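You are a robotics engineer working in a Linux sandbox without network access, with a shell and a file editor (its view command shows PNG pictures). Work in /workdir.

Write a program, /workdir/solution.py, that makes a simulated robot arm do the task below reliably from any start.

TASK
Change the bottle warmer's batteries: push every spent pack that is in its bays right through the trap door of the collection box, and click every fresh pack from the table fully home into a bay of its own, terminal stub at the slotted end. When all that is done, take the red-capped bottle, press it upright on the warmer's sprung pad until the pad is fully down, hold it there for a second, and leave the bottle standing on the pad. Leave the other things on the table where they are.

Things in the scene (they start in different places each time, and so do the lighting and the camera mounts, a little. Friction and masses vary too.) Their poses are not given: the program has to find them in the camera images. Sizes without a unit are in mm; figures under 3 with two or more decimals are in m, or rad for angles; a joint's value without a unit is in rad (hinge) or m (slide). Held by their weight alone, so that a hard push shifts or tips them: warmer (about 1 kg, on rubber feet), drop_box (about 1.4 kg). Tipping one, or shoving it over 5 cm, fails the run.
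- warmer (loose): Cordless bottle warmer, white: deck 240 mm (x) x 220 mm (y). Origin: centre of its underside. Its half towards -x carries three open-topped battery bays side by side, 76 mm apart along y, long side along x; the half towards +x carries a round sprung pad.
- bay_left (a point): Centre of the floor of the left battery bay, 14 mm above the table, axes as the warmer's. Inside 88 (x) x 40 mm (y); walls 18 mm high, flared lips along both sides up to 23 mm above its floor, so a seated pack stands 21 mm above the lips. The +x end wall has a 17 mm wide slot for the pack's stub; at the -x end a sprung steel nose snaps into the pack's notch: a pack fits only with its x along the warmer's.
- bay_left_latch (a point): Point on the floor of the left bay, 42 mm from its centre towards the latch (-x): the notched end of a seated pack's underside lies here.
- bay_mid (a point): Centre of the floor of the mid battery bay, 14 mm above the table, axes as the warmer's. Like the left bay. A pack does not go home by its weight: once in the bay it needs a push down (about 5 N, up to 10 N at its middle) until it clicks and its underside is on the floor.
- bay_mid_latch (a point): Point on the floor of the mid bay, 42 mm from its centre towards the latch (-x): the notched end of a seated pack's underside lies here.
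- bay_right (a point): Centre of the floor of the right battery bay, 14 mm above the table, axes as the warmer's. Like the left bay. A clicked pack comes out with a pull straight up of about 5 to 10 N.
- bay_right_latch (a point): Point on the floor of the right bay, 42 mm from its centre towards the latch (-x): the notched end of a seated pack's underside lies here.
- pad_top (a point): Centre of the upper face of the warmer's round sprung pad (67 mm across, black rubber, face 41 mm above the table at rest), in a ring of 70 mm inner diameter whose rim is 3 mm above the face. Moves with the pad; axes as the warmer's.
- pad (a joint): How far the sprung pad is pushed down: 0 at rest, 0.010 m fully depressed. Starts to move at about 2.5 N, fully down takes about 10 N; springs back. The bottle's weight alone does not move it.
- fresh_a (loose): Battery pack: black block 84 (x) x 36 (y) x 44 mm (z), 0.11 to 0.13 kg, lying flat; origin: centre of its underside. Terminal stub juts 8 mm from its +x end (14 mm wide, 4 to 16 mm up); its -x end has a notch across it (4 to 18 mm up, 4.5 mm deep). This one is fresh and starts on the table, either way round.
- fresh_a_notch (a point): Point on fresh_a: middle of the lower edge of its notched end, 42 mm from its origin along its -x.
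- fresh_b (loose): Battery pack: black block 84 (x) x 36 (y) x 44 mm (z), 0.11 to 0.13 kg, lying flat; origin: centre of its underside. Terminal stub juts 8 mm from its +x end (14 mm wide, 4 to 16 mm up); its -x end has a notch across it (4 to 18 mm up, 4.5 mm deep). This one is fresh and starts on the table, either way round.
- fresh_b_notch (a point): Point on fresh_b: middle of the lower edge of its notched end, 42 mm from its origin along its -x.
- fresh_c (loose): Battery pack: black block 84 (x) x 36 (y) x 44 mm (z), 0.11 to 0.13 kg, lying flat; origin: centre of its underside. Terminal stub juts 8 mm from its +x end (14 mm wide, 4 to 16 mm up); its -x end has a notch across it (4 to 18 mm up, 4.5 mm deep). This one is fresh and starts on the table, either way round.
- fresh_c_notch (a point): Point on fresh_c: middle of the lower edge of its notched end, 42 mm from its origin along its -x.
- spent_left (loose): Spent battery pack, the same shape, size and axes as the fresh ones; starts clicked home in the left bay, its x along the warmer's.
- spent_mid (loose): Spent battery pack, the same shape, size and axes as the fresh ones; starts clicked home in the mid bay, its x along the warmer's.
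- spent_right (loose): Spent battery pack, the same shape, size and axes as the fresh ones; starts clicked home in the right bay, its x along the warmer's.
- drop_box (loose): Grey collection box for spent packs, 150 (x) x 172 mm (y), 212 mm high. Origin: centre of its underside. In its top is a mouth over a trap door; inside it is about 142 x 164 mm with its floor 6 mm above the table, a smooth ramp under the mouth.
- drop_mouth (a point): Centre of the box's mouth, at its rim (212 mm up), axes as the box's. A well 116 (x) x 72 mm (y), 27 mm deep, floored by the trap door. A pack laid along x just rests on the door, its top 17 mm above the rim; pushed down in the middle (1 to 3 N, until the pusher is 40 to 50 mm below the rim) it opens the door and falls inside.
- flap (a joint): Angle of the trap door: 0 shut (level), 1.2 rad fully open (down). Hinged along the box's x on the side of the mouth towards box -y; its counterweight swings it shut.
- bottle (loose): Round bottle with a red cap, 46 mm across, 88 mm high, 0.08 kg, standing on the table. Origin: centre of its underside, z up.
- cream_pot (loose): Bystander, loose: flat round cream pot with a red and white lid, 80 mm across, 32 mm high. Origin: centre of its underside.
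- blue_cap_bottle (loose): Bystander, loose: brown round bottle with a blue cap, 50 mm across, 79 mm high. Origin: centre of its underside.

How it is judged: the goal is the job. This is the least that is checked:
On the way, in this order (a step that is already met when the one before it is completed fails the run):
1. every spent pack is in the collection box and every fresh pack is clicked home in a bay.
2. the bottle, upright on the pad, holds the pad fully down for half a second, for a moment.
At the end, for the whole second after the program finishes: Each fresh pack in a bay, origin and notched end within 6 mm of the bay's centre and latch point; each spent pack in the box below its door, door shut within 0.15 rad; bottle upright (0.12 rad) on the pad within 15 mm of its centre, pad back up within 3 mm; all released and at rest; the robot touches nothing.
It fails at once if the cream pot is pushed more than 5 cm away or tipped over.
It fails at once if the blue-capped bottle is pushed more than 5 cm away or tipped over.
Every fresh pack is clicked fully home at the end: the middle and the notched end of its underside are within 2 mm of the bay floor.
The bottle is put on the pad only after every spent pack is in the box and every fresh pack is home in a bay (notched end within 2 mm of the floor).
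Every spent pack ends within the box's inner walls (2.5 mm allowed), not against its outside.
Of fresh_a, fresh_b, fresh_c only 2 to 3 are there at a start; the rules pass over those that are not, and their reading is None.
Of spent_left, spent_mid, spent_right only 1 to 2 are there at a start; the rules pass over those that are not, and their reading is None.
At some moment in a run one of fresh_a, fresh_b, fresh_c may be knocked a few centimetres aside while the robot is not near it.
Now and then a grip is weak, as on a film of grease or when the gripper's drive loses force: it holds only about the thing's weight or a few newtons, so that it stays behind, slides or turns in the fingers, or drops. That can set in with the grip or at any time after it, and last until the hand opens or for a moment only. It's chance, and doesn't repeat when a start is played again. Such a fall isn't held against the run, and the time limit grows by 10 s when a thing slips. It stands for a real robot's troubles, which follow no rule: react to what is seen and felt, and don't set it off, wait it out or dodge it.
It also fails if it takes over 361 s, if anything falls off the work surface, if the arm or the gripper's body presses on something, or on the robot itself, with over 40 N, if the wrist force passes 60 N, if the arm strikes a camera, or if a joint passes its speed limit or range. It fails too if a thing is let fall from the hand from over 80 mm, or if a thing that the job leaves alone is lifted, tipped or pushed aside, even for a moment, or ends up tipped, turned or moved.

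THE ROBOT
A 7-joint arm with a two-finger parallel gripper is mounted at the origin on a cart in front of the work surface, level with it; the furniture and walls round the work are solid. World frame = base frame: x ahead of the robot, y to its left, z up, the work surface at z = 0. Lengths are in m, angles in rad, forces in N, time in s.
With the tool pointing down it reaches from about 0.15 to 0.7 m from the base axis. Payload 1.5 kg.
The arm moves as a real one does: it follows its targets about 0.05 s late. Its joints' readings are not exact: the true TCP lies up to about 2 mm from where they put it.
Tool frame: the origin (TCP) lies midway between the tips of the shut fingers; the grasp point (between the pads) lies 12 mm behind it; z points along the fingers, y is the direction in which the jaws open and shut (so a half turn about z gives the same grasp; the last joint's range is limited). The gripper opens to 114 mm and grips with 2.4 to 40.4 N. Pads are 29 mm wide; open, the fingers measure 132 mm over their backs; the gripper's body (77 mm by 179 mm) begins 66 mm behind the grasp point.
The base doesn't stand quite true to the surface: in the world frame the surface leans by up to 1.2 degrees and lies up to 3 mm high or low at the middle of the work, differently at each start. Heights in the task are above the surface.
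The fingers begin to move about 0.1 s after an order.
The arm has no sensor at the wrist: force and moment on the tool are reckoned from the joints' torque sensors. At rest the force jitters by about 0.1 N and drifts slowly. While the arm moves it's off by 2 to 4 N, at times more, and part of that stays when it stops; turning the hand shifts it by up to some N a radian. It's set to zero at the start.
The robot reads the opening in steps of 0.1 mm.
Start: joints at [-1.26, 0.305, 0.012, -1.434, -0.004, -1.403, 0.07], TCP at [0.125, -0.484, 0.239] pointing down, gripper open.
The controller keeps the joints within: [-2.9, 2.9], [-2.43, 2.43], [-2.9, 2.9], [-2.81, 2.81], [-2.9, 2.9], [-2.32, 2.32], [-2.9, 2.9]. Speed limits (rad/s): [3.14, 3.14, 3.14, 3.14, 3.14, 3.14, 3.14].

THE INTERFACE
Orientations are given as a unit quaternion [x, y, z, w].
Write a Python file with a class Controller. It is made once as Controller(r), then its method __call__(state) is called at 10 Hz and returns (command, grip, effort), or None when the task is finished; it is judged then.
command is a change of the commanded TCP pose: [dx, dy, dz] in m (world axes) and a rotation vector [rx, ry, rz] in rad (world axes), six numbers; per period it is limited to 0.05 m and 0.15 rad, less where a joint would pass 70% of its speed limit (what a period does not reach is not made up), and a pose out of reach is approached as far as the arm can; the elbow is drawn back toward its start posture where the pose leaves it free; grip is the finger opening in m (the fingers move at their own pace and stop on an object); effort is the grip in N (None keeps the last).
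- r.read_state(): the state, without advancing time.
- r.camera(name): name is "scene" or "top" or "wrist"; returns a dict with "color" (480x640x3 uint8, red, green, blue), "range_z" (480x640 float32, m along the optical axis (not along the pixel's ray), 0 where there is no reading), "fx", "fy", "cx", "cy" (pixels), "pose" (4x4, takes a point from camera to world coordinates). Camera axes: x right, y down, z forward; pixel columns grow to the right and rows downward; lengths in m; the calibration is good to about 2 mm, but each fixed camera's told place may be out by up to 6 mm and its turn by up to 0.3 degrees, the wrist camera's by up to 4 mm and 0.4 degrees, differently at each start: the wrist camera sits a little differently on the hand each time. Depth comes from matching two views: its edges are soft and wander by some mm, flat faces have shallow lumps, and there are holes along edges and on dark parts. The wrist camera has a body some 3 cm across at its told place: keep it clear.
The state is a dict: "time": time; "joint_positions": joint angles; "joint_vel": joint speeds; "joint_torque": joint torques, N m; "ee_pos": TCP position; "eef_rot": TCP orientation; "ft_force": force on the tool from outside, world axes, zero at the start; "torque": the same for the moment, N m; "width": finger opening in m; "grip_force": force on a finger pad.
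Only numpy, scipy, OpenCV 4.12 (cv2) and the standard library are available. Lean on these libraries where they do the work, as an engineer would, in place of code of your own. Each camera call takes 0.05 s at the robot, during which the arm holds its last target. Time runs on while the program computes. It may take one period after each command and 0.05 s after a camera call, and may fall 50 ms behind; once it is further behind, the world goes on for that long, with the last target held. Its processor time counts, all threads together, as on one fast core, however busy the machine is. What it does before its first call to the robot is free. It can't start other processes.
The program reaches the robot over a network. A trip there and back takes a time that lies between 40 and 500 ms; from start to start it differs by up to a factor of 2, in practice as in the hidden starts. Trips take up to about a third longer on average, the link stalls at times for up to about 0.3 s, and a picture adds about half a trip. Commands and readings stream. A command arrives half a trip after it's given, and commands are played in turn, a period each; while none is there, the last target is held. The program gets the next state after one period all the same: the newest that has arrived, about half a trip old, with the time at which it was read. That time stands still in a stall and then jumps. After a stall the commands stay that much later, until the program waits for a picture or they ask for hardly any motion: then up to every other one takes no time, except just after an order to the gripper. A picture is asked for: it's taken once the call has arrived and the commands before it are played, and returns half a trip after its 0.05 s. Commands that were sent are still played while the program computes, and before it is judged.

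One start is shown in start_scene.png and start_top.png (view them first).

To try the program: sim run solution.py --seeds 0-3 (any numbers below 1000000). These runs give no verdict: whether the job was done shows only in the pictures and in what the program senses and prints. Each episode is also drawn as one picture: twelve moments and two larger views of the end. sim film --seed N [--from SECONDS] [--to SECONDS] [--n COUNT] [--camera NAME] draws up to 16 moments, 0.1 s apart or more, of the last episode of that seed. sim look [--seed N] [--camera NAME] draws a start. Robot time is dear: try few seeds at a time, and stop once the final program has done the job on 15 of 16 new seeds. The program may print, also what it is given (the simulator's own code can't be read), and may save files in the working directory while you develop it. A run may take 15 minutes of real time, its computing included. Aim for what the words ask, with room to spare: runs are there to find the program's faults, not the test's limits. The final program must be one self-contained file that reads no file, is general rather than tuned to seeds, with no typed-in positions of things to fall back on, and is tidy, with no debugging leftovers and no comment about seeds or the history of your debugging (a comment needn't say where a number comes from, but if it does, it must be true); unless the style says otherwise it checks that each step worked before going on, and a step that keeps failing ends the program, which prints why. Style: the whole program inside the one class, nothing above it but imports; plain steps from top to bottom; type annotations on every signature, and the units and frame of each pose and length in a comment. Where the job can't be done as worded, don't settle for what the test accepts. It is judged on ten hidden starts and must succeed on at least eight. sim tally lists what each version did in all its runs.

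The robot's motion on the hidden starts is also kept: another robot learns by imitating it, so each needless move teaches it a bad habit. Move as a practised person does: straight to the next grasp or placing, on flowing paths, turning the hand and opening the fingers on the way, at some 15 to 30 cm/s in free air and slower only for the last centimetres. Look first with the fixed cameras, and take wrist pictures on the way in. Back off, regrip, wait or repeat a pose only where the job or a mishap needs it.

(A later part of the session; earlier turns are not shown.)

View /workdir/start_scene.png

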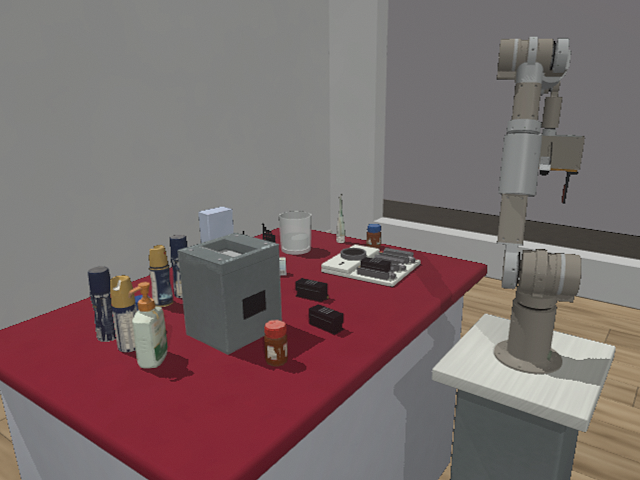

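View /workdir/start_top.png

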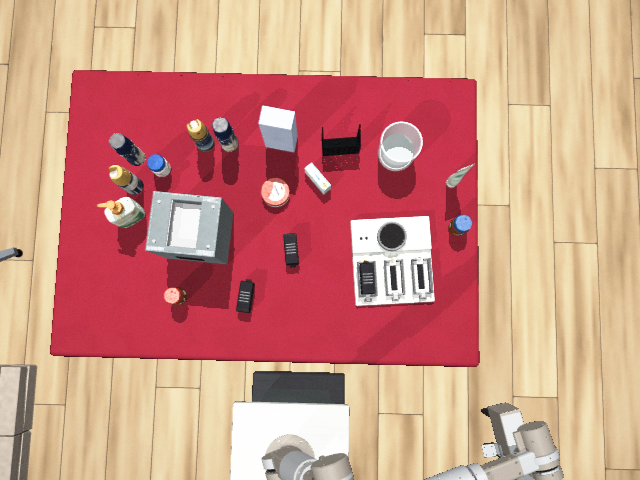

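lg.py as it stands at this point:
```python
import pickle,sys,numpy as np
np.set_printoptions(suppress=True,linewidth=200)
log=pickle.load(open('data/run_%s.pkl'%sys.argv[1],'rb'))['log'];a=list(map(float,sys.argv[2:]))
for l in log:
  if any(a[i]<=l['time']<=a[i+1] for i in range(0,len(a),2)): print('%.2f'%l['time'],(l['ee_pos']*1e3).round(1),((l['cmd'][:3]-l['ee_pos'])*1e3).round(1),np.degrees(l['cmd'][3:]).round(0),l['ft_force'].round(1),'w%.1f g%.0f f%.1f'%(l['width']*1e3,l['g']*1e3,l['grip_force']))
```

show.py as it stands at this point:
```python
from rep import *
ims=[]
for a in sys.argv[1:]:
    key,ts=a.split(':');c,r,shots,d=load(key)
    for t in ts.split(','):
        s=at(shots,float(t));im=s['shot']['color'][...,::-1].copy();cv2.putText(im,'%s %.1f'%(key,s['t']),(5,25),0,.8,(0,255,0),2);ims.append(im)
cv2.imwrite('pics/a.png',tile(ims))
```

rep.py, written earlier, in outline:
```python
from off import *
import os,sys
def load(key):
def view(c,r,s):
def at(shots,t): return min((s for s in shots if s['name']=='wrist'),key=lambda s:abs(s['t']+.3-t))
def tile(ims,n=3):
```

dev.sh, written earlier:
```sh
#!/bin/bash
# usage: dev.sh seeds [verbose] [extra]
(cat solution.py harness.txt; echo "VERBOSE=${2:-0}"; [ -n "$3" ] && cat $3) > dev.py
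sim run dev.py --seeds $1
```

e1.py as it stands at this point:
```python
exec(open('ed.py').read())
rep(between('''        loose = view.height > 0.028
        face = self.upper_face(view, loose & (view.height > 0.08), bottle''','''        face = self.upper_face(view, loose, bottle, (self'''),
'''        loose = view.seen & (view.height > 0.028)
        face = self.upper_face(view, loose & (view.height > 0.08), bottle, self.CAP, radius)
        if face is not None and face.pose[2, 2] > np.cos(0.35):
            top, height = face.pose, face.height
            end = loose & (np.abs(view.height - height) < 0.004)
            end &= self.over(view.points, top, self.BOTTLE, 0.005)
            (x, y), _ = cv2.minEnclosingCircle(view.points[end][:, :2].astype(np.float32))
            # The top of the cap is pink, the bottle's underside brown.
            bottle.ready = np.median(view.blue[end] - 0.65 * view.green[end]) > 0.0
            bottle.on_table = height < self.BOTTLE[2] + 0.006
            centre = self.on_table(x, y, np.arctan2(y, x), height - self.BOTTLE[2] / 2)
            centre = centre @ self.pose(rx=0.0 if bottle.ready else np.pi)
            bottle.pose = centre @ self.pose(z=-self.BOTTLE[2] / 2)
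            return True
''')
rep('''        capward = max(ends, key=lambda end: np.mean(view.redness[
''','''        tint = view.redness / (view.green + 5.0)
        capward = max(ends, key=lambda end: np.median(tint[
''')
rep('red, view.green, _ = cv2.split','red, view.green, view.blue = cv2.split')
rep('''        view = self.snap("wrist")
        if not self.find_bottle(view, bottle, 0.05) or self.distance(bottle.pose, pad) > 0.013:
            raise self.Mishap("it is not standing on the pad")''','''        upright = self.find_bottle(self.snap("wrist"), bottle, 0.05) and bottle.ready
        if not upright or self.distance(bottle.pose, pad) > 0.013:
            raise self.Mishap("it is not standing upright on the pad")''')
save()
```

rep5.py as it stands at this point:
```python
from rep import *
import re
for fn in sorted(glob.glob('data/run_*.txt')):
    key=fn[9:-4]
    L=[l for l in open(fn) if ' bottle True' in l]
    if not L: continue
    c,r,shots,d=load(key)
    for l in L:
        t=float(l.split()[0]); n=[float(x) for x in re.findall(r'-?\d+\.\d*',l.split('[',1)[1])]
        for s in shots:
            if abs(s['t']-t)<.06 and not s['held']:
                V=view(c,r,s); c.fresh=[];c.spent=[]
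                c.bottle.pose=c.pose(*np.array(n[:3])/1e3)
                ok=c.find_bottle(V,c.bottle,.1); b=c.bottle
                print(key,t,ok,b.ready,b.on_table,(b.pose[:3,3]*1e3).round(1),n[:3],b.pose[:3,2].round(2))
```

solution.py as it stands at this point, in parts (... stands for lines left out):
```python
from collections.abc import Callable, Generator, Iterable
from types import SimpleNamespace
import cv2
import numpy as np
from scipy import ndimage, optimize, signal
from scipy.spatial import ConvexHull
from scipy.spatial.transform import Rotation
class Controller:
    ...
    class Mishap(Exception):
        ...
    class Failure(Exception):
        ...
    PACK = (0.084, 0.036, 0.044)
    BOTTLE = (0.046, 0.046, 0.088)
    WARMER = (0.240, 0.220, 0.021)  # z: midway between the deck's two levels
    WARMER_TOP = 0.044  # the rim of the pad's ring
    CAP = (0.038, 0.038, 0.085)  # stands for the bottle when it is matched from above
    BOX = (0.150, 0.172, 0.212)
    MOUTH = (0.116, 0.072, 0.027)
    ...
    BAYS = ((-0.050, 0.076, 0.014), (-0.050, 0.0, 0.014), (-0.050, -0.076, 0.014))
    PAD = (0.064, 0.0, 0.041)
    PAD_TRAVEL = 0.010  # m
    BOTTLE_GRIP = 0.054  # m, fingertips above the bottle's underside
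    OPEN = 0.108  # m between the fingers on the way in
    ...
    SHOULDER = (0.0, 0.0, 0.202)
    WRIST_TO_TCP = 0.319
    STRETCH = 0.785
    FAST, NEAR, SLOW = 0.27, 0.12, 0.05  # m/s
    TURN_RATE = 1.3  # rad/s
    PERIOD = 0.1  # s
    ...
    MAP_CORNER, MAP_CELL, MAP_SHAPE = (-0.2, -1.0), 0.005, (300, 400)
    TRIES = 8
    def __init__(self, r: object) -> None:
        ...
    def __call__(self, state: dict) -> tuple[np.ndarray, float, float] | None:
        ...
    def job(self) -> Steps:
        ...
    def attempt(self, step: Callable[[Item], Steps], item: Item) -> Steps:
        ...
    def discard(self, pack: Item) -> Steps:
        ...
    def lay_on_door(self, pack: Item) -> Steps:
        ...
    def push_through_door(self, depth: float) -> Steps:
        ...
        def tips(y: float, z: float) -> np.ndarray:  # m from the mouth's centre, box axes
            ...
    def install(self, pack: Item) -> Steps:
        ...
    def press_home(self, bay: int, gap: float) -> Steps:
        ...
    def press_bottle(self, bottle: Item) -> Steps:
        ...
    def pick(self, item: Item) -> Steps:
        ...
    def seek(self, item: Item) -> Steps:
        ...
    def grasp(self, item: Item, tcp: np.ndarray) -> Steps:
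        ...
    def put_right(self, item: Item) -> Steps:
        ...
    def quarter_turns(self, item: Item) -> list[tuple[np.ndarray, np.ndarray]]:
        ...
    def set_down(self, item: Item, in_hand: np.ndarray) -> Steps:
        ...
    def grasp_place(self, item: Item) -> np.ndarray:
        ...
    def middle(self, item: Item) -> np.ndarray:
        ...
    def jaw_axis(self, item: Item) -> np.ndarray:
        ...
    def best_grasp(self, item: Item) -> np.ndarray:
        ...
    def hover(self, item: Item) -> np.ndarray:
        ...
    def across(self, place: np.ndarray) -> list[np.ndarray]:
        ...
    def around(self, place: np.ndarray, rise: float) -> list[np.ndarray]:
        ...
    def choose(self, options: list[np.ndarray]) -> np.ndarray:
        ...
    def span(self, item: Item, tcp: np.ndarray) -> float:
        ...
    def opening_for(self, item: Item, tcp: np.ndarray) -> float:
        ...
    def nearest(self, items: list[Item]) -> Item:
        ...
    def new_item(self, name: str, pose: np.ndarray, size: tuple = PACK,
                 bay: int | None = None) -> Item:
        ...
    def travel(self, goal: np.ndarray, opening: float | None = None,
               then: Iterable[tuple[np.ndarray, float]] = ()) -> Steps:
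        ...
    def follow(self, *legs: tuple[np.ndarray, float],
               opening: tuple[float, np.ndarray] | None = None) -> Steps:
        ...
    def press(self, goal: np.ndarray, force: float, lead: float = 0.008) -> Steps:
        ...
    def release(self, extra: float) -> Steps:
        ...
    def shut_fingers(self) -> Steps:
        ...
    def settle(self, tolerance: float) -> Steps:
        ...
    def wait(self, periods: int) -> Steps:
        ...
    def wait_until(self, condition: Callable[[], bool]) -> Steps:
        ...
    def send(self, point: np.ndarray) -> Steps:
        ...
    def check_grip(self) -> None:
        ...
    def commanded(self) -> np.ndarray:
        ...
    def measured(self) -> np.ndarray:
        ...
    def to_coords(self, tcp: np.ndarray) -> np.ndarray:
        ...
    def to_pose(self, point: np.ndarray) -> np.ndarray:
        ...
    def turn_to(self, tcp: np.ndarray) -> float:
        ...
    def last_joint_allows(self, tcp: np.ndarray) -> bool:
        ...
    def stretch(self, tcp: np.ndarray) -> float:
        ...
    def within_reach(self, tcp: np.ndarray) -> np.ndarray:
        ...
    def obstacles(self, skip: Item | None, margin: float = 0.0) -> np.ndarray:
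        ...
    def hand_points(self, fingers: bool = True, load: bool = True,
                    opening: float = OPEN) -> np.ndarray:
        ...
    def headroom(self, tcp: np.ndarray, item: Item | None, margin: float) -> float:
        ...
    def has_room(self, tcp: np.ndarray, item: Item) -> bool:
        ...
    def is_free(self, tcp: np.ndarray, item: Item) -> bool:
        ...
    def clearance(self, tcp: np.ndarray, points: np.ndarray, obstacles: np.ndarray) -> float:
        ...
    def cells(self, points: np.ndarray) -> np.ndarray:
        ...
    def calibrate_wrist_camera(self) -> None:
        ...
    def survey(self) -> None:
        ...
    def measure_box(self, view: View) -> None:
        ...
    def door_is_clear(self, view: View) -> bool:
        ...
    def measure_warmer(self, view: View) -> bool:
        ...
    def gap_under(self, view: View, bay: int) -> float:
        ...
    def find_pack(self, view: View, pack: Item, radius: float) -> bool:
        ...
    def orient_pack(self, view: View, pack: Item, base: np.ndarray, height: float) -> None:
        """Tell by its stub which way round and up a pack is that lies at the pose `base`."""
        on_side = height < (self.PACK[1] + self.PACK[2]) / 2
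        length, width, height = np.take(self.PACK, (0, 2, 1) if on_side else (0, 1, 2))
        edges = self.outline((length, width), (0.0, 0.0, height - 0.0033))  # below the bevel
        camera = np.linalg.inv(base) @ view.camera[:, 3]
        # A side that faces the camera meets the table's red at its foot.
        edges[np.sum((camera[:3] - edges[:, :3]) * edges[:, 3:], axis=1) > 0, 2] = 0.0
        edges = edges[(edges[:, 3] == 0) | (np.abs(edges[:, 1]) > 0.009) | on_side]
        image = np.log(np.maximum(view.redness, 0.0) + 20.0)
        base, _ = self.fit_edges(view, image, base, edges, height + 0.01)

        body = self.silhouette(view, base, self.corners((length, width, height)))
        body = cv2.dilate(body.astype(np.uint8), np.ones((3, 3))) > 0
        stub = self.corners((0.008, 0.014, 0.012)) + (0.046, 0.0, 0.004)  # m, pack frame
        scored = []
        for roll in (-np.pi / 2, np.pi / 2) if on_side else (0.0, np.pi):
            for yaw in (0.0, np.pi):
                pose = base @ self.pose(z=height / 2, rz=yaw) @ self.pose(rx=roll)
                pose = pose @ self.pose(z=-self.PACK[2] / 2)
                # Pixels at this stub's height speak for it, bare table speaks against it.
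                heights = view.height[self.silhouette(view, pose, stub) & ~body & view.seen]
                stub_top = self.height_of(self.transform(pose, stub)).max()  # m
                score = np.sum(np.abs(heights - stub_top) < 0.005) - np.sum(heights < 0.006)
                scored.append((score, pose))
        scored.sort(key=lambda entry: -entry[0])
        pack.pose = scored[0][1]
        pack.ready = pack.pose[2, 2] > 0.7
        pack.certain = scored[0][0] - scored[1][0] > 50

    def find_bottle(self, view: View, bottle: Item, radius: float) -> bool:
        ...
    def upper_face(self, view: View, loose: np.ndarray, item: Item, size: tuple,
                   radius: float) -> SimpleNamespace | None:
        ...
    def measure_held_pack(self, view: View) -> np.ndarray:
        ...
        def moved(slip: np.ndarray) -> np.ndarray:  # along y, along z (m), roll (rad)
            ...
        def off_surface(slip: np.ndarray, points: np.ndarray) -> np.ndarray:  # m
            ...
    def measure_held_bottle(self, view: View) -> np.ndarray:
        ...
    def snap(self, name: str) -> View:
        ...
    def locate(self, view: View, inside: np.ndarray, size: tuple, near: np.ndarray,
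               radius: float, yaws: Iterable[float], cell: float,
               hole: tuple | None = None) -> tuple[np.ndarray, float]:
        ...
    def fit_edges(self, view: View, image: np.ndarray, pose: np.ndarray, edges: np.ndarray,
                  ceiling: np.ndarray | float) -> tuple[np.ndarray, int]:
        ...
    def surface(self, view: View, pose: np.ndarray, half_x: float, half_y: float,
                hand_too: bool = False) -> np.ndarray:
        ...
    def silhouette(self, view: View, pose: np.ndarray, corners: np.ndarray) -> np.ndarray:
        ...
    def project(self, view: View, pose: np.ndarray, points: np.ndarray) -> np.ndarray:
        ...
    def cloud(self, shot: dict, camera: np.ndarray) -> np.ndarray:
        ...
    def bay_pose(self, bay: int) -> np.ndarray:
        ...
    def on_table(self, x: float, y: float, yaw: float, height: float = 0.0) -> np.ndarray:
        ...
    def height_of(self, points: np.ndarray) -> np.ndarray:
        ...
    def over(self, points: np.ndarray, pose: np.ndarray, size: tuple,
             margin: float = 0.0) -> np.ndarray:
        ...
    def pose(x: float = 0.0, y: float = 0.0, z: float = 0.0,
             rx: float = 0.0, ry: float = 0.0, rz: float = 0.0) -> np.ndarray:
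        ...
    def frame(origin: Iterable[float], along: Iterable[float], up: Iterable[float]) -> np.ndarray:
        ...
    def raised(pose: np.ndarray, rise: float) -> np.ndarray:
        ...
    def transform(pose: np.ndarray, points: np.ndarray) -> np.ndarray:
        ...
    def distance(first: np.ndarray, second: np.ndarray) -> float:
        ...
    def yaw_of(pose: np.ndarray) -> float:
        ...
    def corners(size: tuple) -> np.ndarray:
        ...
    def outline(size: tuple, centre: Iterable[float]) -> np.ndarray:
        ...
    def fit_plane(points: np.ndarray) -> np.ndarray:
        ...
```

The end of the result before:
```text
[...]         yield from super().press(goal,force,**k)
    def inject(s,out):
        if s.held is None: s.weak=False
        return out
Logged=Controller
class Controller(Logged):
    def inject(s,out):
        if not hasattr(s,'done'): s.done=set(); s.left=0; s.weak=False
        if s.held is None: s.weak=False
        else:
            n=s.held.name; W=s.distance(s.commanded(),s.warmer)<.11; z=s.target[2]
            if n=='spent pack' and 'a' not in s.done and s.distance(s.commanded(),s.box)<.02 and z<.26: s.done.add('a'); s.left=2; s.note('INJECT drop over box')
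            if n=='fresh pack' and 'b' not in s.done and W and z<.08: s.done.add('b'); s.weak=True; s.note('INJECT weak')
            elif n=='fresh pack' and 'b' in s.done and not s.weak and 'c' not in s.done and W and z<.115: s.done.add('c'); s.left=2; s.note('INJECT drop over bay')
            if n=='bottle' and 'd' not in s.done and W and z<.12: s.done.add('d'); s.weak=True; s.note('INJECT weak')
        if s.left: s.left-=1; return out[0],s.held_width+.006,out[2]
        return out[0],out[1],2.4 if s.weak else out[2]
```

```bash
cd /workdir && cat > e1.py <<'EOF'
exec(open('ed.py').read())
rep('''            centre = self.on_table(x, y, np.arctan2(y, x), height - self.BOTTLE[2] / 2)
            centre = centre @ self.pose(rx=0.0 if bottle.ready else np.pi)
            bottle.pose = centre @ self.pose(z=-self.BOTTLE[2] / 2)
''','''            from_top = self.pose(z=-self.BOTTLE[2]) if bottle.ready else self.pose(rx=np.pi)
            bottle.pose = self.on_table(x, y, np.arctan2(y, x), height) @ from_top
''')
save()
EOF
python3 e1.py; cat > inj4.txt <<'EOF'
Logged=Controller
class Controller(Logged):
    def press(s,goal,force,**k):
        if force==22 and not hasattr(s,'short'):
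            s.short=1; s.note('INJECT let go at first touch')
            yield from super().press(s.raised(goal,.0145),3.0,lead=.003); yield from s.wait(3)
            s.skip=True; return
        yield from super().press(goal,force,**k)
    def measured(s):
        m=super().measured()
        if getattr(s,'skip',False): s.skip=False; s.nofollow=True; return s.raised(m,-.02)
        return m
    def follow(s,*a,**k):
        if getattr(s,'nofollow',False): s.nofollow=False; return
        yield from super().follow(*a,**k)
    def inject(s,out):
        if not hasattr(s,'done'): s.done=set(); s.left=0
        if s.held is not None and s.held.name=='bottle' and 'a' not in s.done and s.target[2]>.105: s.done.add('a'); s.left=3; s.note('INJECT drop bottle')
        if s.left: s.left-=1; return out[0],s.held_width+.008,out[2]
        return out
EOF
./dev.sh 11 1 inj4.txt | grep -v -e settle -e edges | cut -c1-150 | head -70
```

```text
seed 11: ran (108.69 s, 1.4 s of it while the program computed)
  peaks (forces smoothed over 0.04 s; joint_speed as a share of its limit): {'wrist_N': 30.06, 'joint_speed': 0.54}
  printed:
    0.0 mount [-3.8  0.8  1.9] spent [0, 2] fresh 3 W [ 527.4 -241.5   -1.2] [ -0.4  -0.3 -10. ] B [604.8 293.2  -4.8] [-0.4 -0.3 -6. ]
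    3.7 grasp spent pack [ 472.5 -303.7   33.7] [ 180.    -0.2 -100.9]
    9.3 box [610.8 297.7  -5.1] [-0.4  0.  -6. ] 0.57
    9.3 inhand [-0.2  0.  21.5] [179.9   0.  -90. ] exp [ 0.1 -0.  21.9] [-180.    0.  -90.]
    12.9 press short 3.9 Fz [1, 1, 1, 1, -1, 3, 4, 3] Fxy [1.3 1.6] lat [ 0.5 -7. ]
    13.6 press short 9.5 Fz [1, 3, 2, 1, 0, 1, 3] Fxy [2.7 3.3] lat [-2.3 -2.5]
    14.9 box [610.8 297.7  -5. ] [-0.4  0.  -6. ] 0.74
    14.9 door True 10288 [-1.  -0.6  0.1  0.8  1.2]
    17.0 pack True 0.1 [440.3 137.   -5.5] [   0.4   -0.2 -168.3] True True True [0.92, 0.0]
    17.2 grasp fresh pack [440.3 137.1  16.5] [179.8  -0.4 -78.3]
    22.1 inhand [-0.7  0.  23.8] [179.9   0.   90. ] exp [-0.  -0.  21.9] [-180.    0.   90.]
    23.4 INJECT let go at first touch
    25.1 press short 1.6 Fz [0, 0, 0, -1, -1, -1, 0, 0, 0, 0, 0, 0, 0, -1, -1, -1, 0] Fxy [2.7 2.8] lat [-0.  -0.1]
    26.0 gap 0.34
    26.0 grasp spent pack [ 500.5 -150.8   33.2] [179.3   0.3  77.7]
    31.9 box [613.8 299.2  -5. ] [-0.5 -0.7 -6. ] 0.59
    31.9 inhand [-0.2  0.  21.7] [-179.9    0.    90. ] exp [ 0.   0.  21.8] [-180.    0.   90.]
    35.5 press short 4.4 Fz [-1, 1, 2, 2, 1, 2, 2, 2] Fxy [0.9 2.6] lat [ 0.2 -7.1]
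    36.2 press short 9.0 Fz [3, 1, 3, 2, 0, 1, 1] Fxy [1.3 4.8] lat [-1.5 -1.3]
    37.5 box [613.8 299.2  -5. ] [-0.5 -0.7 -6. ] 0.76
    37.5 door True 10346 [-1.  -0.6  0.1  0.8  1.2]
    39.6 pack True 0.1 [586.5  21.7  40.7] [-179.6    0.6 -177.5] True False True [0.83, 0.0]
    39.9 grasp fresh pack [586.7  21.5  18.7] [179.6  -0.6   2.5]
    45.8 press short 9.3 Fz [-1, -2, 0, -2, 0, 0, 0, 5] Fxy [1.5 0.9] lat [-0.1  0.4]
    49.7 pack True 0.1 [426.8 150.5  -5.5] [-0.6 -0.4 20.1] True True True [0.96, 0.0]
    50.0 grasp fresh pack [426.6 150.7  16.5] [179.6   0.6 110.1]
    54.0 inhand [-0.1  0.  21.4] [-179.9    0.    90. ] exp [ 0.1  0.  21.4] [-180.    0.   90.]
    56.5 press short 3.7 Fz [0, 0, 1, 0, 0, -1, 0, 1, 0, 0, 0] Fxy [2.2 2.8] lat [-0.1 -0.1]
    57.4 gap 0.34
    59.4 pack True 0.1 [448.   19.1  -4.5] [ -0.5   0.5 106.4] True True True [0.97, 0.0]
    59.9 grasp fresh pack [447.7  19.3  17.5] [179.5  -0.5  16.4]
    65.0 inhand [ 0.1  0.  20.8] [-179.9    0.   -90. ] exp [ 0.6  0.  20.8] [179.8   0.  -90. ]
    67.6 press short 3.4 Fz [1, 1, 0, 1, 0, 0, 2, 4, 1, 1, 0, -1] Fxy [3.  2.8] lat [ 0.2 -0.3]
    68.5 gap 0.26
    72.3 bottle True 0.1 [404.7 333.   -6.8] [-0.3  0.3 39.5] True True 0.88
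    72.5 grasp bottle [404.7 333.3  47.2] [-179.9   -0.4 -100.5]
    75.4 INJECT drop bottle
    76.2 s, bottle: it has slipped from the fingers.
    80.4 bottle False 0.1 [438.7 230.5  -6.3] [ -0.4  -0.1 -11. ] True True 0.08
    80.4 bottle False 0.45 [438.7 230.5  -6.3] [ -0.4  -0.1 -11. ] True True 0.6
    82.2 bottle True 0.45 [383.3 356.8  16. ] [  90.5    0.1 -124. ] True False 0.8
    84.1 bottle True 0.1 [379.5 358.9  15.5] [  90.6    0.1 -124. ] True False 0.89
    84.5 grasp bottle [341.3 384.7  17.1] [179.9  45.3 145.9]
    91.9 press short 11.6 Fz [0, 0, 0, 0, 1, 2, 1, 6] Fxy [2.7 1.4] lat [ 0. -1.]
    95.2 bottle True 0.1 [354.9 486.1  -8.1] [-0.5  0.6 53.9] True True 0.88
    95.3 grasp bottle [354.8 486.8  45.9] [179.4  -0.5 -36.1]
    101.2 inhand [ 1.6  0.  53.2] [-179.5    0.    90. ] exp [-0.  -0.  53.3] [-180.    0.  -90.]
    103.2 press short 9.1 Fz [0, 1, 2, 4, 4, 7, 9, 8] Fxy [0.8 1.4] lat [-0.1 -0.1]
    107.0 bottle True 0.05 [ 591.8 -248.4   40.2] [ -0.5  -0.3 -22.7] False True 0.64
    Done.
    key 0.3657
seed 11 drawn, picture: /workdir/pics/film_26_11.png
1 run
```

```bash
cd /workdir && python3 lg.py 0.3657 24 26.2 | cut -c1-170; python3 lg.py 0.3657 55.3 57.2 | cut -c1-170; python3 show.py 0.3657:26.0,39.6,49.7
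```

View /workdir/pics/a.png

View /workdir/pics/film_26_11.png

```text
24.03 [ 484.4 -224.5   61.1] [ 0.   0.1 -3. ] [-0. -1. 78.] [0.6 1.3 0.3] w83.8 g0 f30.0
24.13 [ 484.3 -224.5   59.9] [ 0.   0.1 -3. ] [-0. -1. 78.] [1.3 1.6 0.1] w83.8 g0 f30.0
24.23 [ 484.3 -224.5   58.7] [ 0.1  0.1 -3. ] [-0. -1. 78.] [ 1.3  2.3 -0.3] w83.8 g0 f30.0
24.33 [ 484.3 -224.5   57.4] [ 0.1  0.  -2.9] [-0. -1. 78.] [-0.3  1.8  0.5] w83.8 g0 f30.0
24.43 [ 484.3 -224.5   56.2] [ 0.1  0.  -2.9] [-0. -1. 78.] [0.2 1.4 0.2] w83.8 g0 f30.0
24.53 [ 484.3 -224.5   55. ] [ 0.1  0.  -2.9] [-0. -1. 78.] [ 0.6  1.2 -0.2] w83.8 g0 f30.0
24.63 [ 484.3 -224.5   53.8] [ 0.1  0.  -2.9] [-0. -1. 78.] [-0.5  0.9 -0.2] w83.8 g0 f30.0
24.73 [ 484.3 -224.5   52.6] [ 0.1  0.  -2.9] [-0. -1. 78.] [-0.6  1.1 -1. ] w83.8 g0 f30.0
24.83 [ 484.3 -224.5   51.4] [ 0.1  0.  -2.9] [-0. -1. 78.] [ 0.8 -0.2 -1. ] w83.8 g0 f30.0
24.93 [ 484.8 -224.7   50.3] [-0.5  0.2 -3. ] [-0. -1. 78.] [ 1.4  0.1 -1.4] w83.8 g0 f30.0
25.03 [ 485.4 -224.8   49.2] [-1.   0.4 -2.3] [-0. -1. 78.] [ 2.7  1.6 -0.2] w83.8 g0 f30.0
25.13 [ 485.4 -224.9   48.4] [-1.   0.5 -1.6] [-0. -1. 78.] [1.4 0.4 1.2] w83.8 g0 f30.0
25.23 [ 485.4 -224.9   47.5] [-1.   0.5 -0.7] [-0. -1. 78.] [1.4 0.4 1. ] w83.8 g0 f30.0
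25.33 [ 485.4 -224.9   47. ] [-1.   0.5 -0.2] [-0. -1. 78.] [ 1.3 -1.2  0.5] w83.8 g0 f30.0
25.43 [ 485.4 -224.9   46.9] [-1.   0.5 -0. ] [-0. -1. 78.] [ 1.9 -1.2  0.4] w83.8 g0 f30.0
25.53 [ 485.4 -224.8   46.7] [-1.   0.4  0.1] [-0. -1. 78.] [ 2.3 -2.   0.7] w83.8 g0 f30.0
25.63 [ 485.3 -224.5   46.6] [-1.   0.1  0.3] [-0. -1. 78.] [ 3.5 -0.8  2. ] w83.8 g0 f30.0
25.73 [ 485.1 -223.9   46.4] [-0.7 -0.6  0.4] [-0. -1. 78.] [3.3 0.3 2.4] w83.8 g102 f30.0
25.83 [ 484.9 -223.5   46.3] [-0.5 -0.9  0.5] [-0. -1. 78.] [ 4.  -0.2  0.9] w83.8 g102 f30.0
25.93 [ 484.7 -223.5   46.4] [-0.3 -1.   0.5] [-0. -1. 78.] [ 5. -0.  1.] w83.8 g102 f30.0
26.03 [ 480.  -221.7   46.1] [ 4.4 -2.7  0.8] [-0. -1. 78.] [-1.   1.3 -0. ] w90.9 g102 f0.0
55.30 [ 500.  -150.5   68.8] [ 0.3  0.  -5.2] [-1. -1. 78.] [1.1 1.4 0.4] w83.8 g0 f30.0
55.40 [ 499.9 -150.5   64.6] [ 0.4 -0.  -4.2] [-1. -1. 78.] [ 1.1  1.1 -0. ] w83.8 g0 f30.0
55.50 [ 500.  -150.6   63.5] [ 0.3  0.  -6.3] [-1. -1. 78.] [0.6 2.8 0.2] w83.8 g0 f30.0
55.60 [ 500.6 -150.8   62.2] [-0.3  0.3 -8. ] [-1. -1. 78.] [2.2 0.4 1.1] w83.8 g0 f30.0
55.70 [ 500.2 -150.6   58.8] [ 0.1  0.1 -7.8] [-1. -1. 78.] [0.2 1.8 0. ] w83.8 g0 f30.0
55.80 [ 500.2 -150.6   55.6] [ 0.1  0.1 -7.8] [-1. -1. 78.] [ 1.   1.3 -0.1] w83.8 g0 f30.0
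55.90 [ 500.2 -150.6   52.5] [ 0.1  0.1 -7.9] [-1. -1. 78.] [ 0.7  1.6 -0.8] w83.8 g0 f30.0
56.00 [ 500.2 -150.6   49.2] [ 0.1  0.1 -7.8] [-1. -1. 78.] [-0.4  1.   0.3] w83.8 g0 f30.0
56.10 [ 501.6 -151.    46.2] [-1.3  0.5 -8. ] [-1. -1. 78.] [0.9 1.6 1.5] w83.8 g0 f30.0
56.20 [ 501.6 -151.1   43.3] [-1.3  0.6 -8. ] [-1. -1. 78.] [ 0.8 -0.1  0.5] w83.8 g0 f30.0
56.30 [ 501.7 -151.    39.9] [-1.4  0.5 -7.8] [-1. -1. 78.] [ 0.3  2.  -0.1] w83.8 g0 f30.0
56.40 [ 501.1 -150.7   36.6] [-0.8  0.1 -7. ] [-1. -1. 78.] [ 0.9  1.3 -0.4] w83.8 g0 f30.0
56.50 [ 499.  -150.2   33.2] [ 1.3 -0.3 -3.7] [-1. -1. 78.] [-0.1  1.4  0. ] w83.8 g0 f30.0
56.60 [ 499.6 -150.8   32.7] [ 0.7  0.3 -3.2] [-1. -1. 78.] [-1.9  2.8 13.4] w83.8 g0 f30.0
56.70 [ 499.8 -150.9   32.7] [ 0.5  0.4 -3.1] [-1. -1. 78.] [-2.5  2.5 15.8] w83.8 g0 f30.0
56.80 [ 499.9 -150.9   32.7] [ 0.4  0.4 -2.7] [-1. -1. 78.] [-2.6  2.7 16.9] w83.8 g0 f30.0
56.90 [ 500.  -151.    32.7] [ 0.3  0.5 -0.5] [-1. -1. 78.] [-3.   2.4 17.3] w83.8 g0 f30.0
57.00 [ 500.  -151.    32.7] [0.3 0.5 0. ] [-1. -1. 78.] [-3.9  2.6 18.3] w83.8 g0 f30.0
57.10 [ 500.2 -151.1   32.7] [ 0.1  0.5 -0. ] [-1. -1. 78.] [-2.1  1.9 14.7] w83.8 g102 f30.0
57.20 [ 500.2 -151.1   32.7] [ 0.1  0.5 -0.1] [-1. -1. 78.] [-1.3  2.2 12.8] w83.8 g102 f30.0
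```

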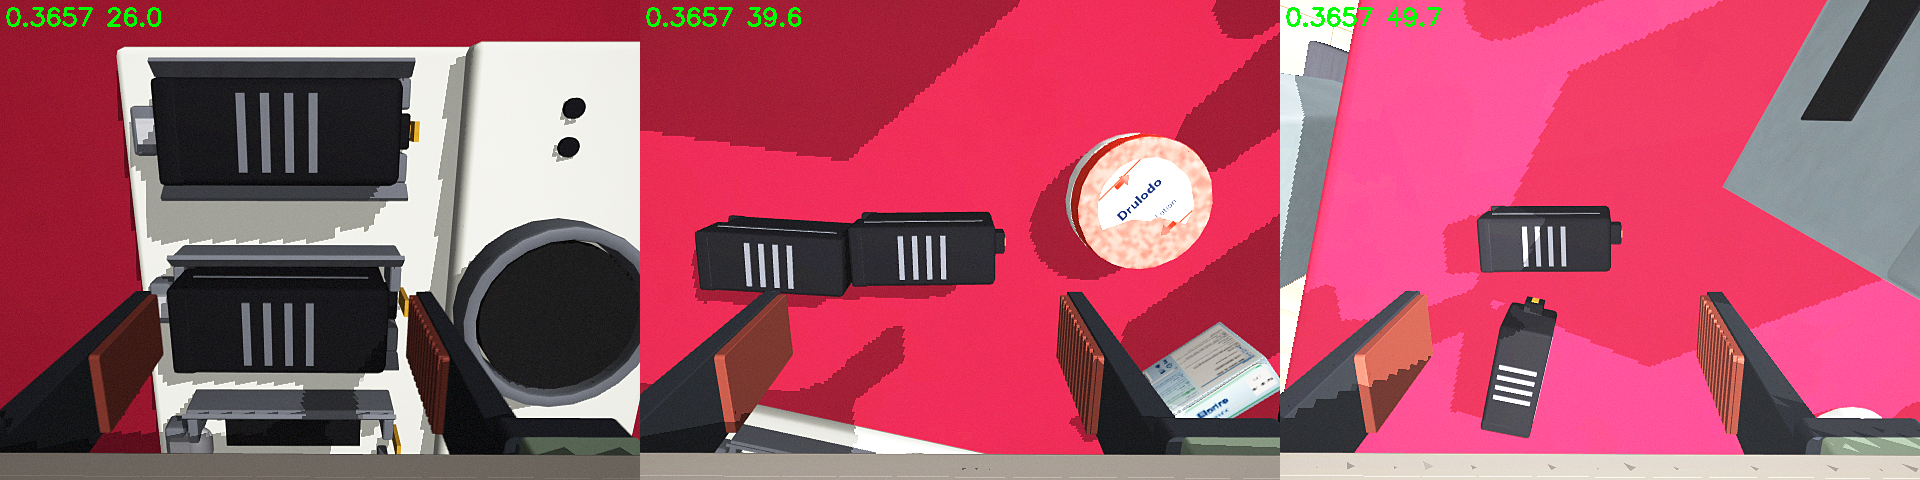

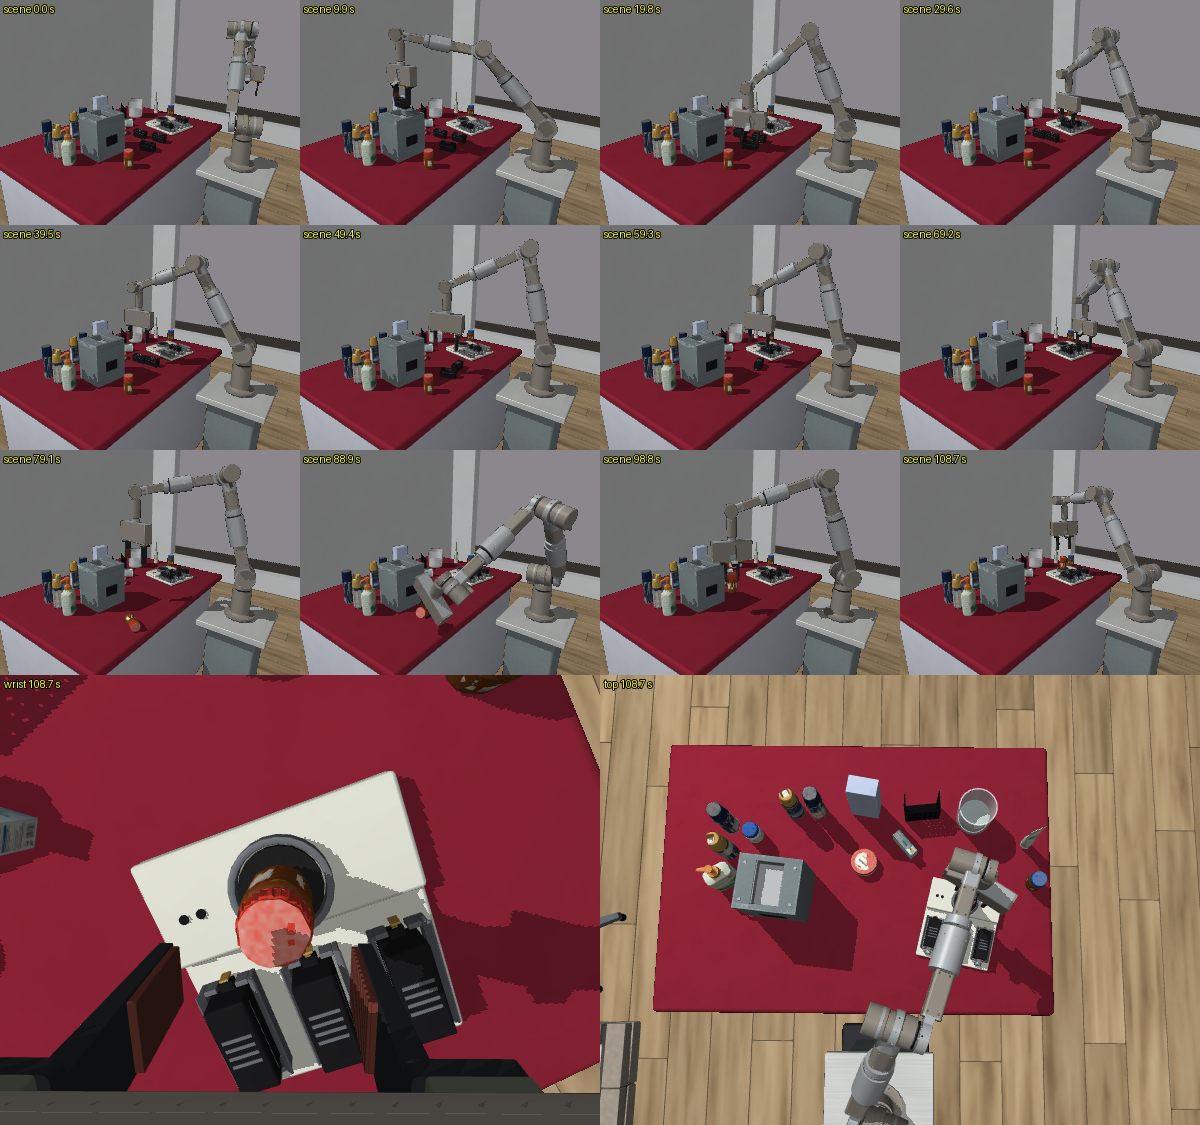

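```bash
cd /workdir && cat > rep6.py <<'EOF'
from rep import *
import re
from scipy.spatial.transform import Rotation
for fn in sorted(glob.glob('data/run_*.txt')):
    key=fn[9:-4]
    L=[l for l in open(fn) if ' pack True 0.1' in l]
    if not L: continue
    c,r,shots,d=load(key)
    for l in L:
        t=float(l.split()[0]); n=[float(x) for x in re.findall(r'-?\d+\.\d*',l.split('[',1)[1])]
        for s in shots:
            if abs(s['t']-t)<.06 and not s['held']:
                V=view(c,r,s); c.spent=[]
                p=c.new_item('f',c.pose(*np.array(n[:3])/1e3)); c.fresh=[p]
                ok=c.find_pack(V,p,.03)
                R=Rotation.from_euler('xyz',n[3:6],degrees=True)
                print(key,t,ok,p.ready,p.certain,'CHANGED' if (R.inv()*Rotation.from_matrix(p.pose[:3,:3])).magnitude()>.3 else '',getattr(c,'sc',''))
EOF
cat > e1.py <<'EOF'
exec(open('ed.py').read())
rep('''                # Pixels at this stub's height speak for it, bare table speaks against it.
                heights = view.height[self.silhouette(view, pose, stub) & ~body & view.seen]
                stub_top = self.height_of(self.transform(pose, stub)).max()  # m
                score = np.sum(np.abs(heights - stub_top) < 0.005) - np.sum(heights < 0.006)
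                scored.append((score, pose))
''','''                # Pixels at this stub's height speak for it. Bare table speaks against it,
                # and so does something as high that goes on past the stub's end.
                at, past = (view.height[self.silhouette(view, place, stub) & ~body & view.seen]
                            for place in (pose, pose @ self.pose(x=0.016)))
                top = self.height_of(self.transform(pose, stub)).max()  # m
                score = np.sum(np.abs(at - top) < 0.005) - np.sum(np.abs(past - top) < 0.005)
                scored.append((score - np.sum(at < 0.006), pose))
''')
save()
EOF
cp solution.py before.py; python3 e1.py; cp solution.py keep.py
sed -i 's/^        scored.sort(key=lambda entry: -entry\[0\])/&; self.sc=[int(e[0]) for e in scored]/' solution.py; python3 rep6.py > new.txt
cp before.py solution.py; sed -i 's/^        scored.sort(key=lambda entry: -entry\[0\])/&; self.sc=[int(e[0]) for e in scored]/' solution.py; python3 rep6.py > old.txt; cp keep.py solution.py; paste new.txt <(sed 's/.*\[/[/' old.txt)
```

```text
0.3657 17.0 True True True  [177, 0, -179, -272]	[177, 0, -179, -272]
0.3657 39.6 True True True CHANGED [147, -1, -201, -258]	[285, 147, 0, -201]
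0.3657 49.7 True True True  [161, 0, -153, -234]	[161, 0, -153, -234]
0.3657 59.4 True True True  [207, 0, -137, -238]	[207, 0, -137, -238]
0.3695 17.1 True True True  [0, -262, -278, -354]	[0, -262, -278, -354]
0.3695 42.0 True True True  [0, -275, -293, -347]	[0, -275, -293, -347]
0.3695 54.3 True True True  [0, -231, -302, -342]	[0, -231, -302, -342]
0.3780 18.7 True True True  [0, -287, -312, -384]	[0, -287, -312, -384]
0.3780 31.8 True True True  [0, -249, -311, -369]	[0, -249, -311, -369]
0.3780 35.6 True True True  [0, -243, -288, -353]	[0, -243, -288, -353]
0.3869 16.9 True True True  [0, -271, -300, -386]	[0, -271, -300, -386]
0.3869 27.1 True True True  [0, -266, -300, -383]	[0, -266, -300, -383]
0.3869 36.8 True True True  [-21, -165, -325, -360]	[-21, -165, -325, -360]
0.3878 17.4 True True True  [0, -251, -271, -344]	[0, -251, -271, -344]
0.3878 26.9 True True True  [0, -275, -289, -359]	[0, -275, -289, -359]
0.3878 37.3 True True True  [212, 0, -137, -259]	[212, 0, -137, -259]
0.3973 15.6 True True True  [139, 0, -229, -301]	[139, 0, -229, -301]
0.3973 26.2 True True True  [215, 0, -109, -252]	[215, 0, -109, -252]
0.3973 32.7 True False True  [215, 0, -109, -252]	[215, 0, -109, -252]
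0.3973 41.4 True True True  [179, 0, -187, -288]	[179, 0, -187, -288]
0.3973 51.2 True True True  [191, 0, -169, -279]	[191, 0, -169, -279]
0.4016 8.1 True False True CHANGED 	0.4016 8.1 True False True CHANGED 
0.4016 9.4 True False True CHANGED 	0.4016 9.4 True False True CHANGED 
0.4016 23.0 True True True  [167, 0, -177, -283]	[167, 0, -177, -283]
0.4089 17.4 True True True  [0, -276, -293, -361]	[0, -276, -293, -361]
0.4089 39.5 True True True  [184, 0, -194, -306]	[184, 0, -194, -306]
0.4089 51.4 True True True  [229, 0, -166, -288]	[229, 0, -166, -288]
0.4127 16.3 True True True  [0, -275, -281, -356]	[0, -275, -281, -356]
0.4127 24.9 True True True  [0, -277, -285, -370]	[0, -277, -285, -370]
0.4127 30.1 True True True  [0, -290, -294, -384]	[0, -290, -294, -384]
0.4127 40.8 True True True  [200, 0, -58, -266]	[200, 0, -58, -266]
0.4127 52.4 True True True  [228, 0, -168, -287]	[228, 0, -168, -287]
0.4222 17.2 True True True  [0, -262, -290, -343]	[0, -262, -290, -343]
0.4222 27.4 True True True  [199, 0, -160, -281]	[199, 0, -160, -281]
0.4222 31.5 True True True  [186, 0, -170, -295]	[186, 0, -170, -295]
0.4222 43.5 True True True  [220, 0, -155, -281]	[220, 0, -155, -281]
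0.4279 9.9 True True True  [181, 0, -152, -333]	[181, 0, -152, -333]
0.4279 11.1 True True True  [0, -297, -301, -379]	[0, -297, -301, -379]
0.4279 24.1 True True True  [0, -274, -296, -347]	[0, -274, -296, -347]
0.4279 31.7 True False True  [33, -145, -298, -305]	[33, -145, -298, -305]
0.4279 39.1 True False True  [15, -146, -292, -310]	[15, -146, -292, -310]
0.4279 48.3 True True True  [0, -287, -317, -380]	[0, -287, -317, -380]
0.4279 58.0 True True True  [0, -285, -286, -361]	[0, -285, -286, -361]
```

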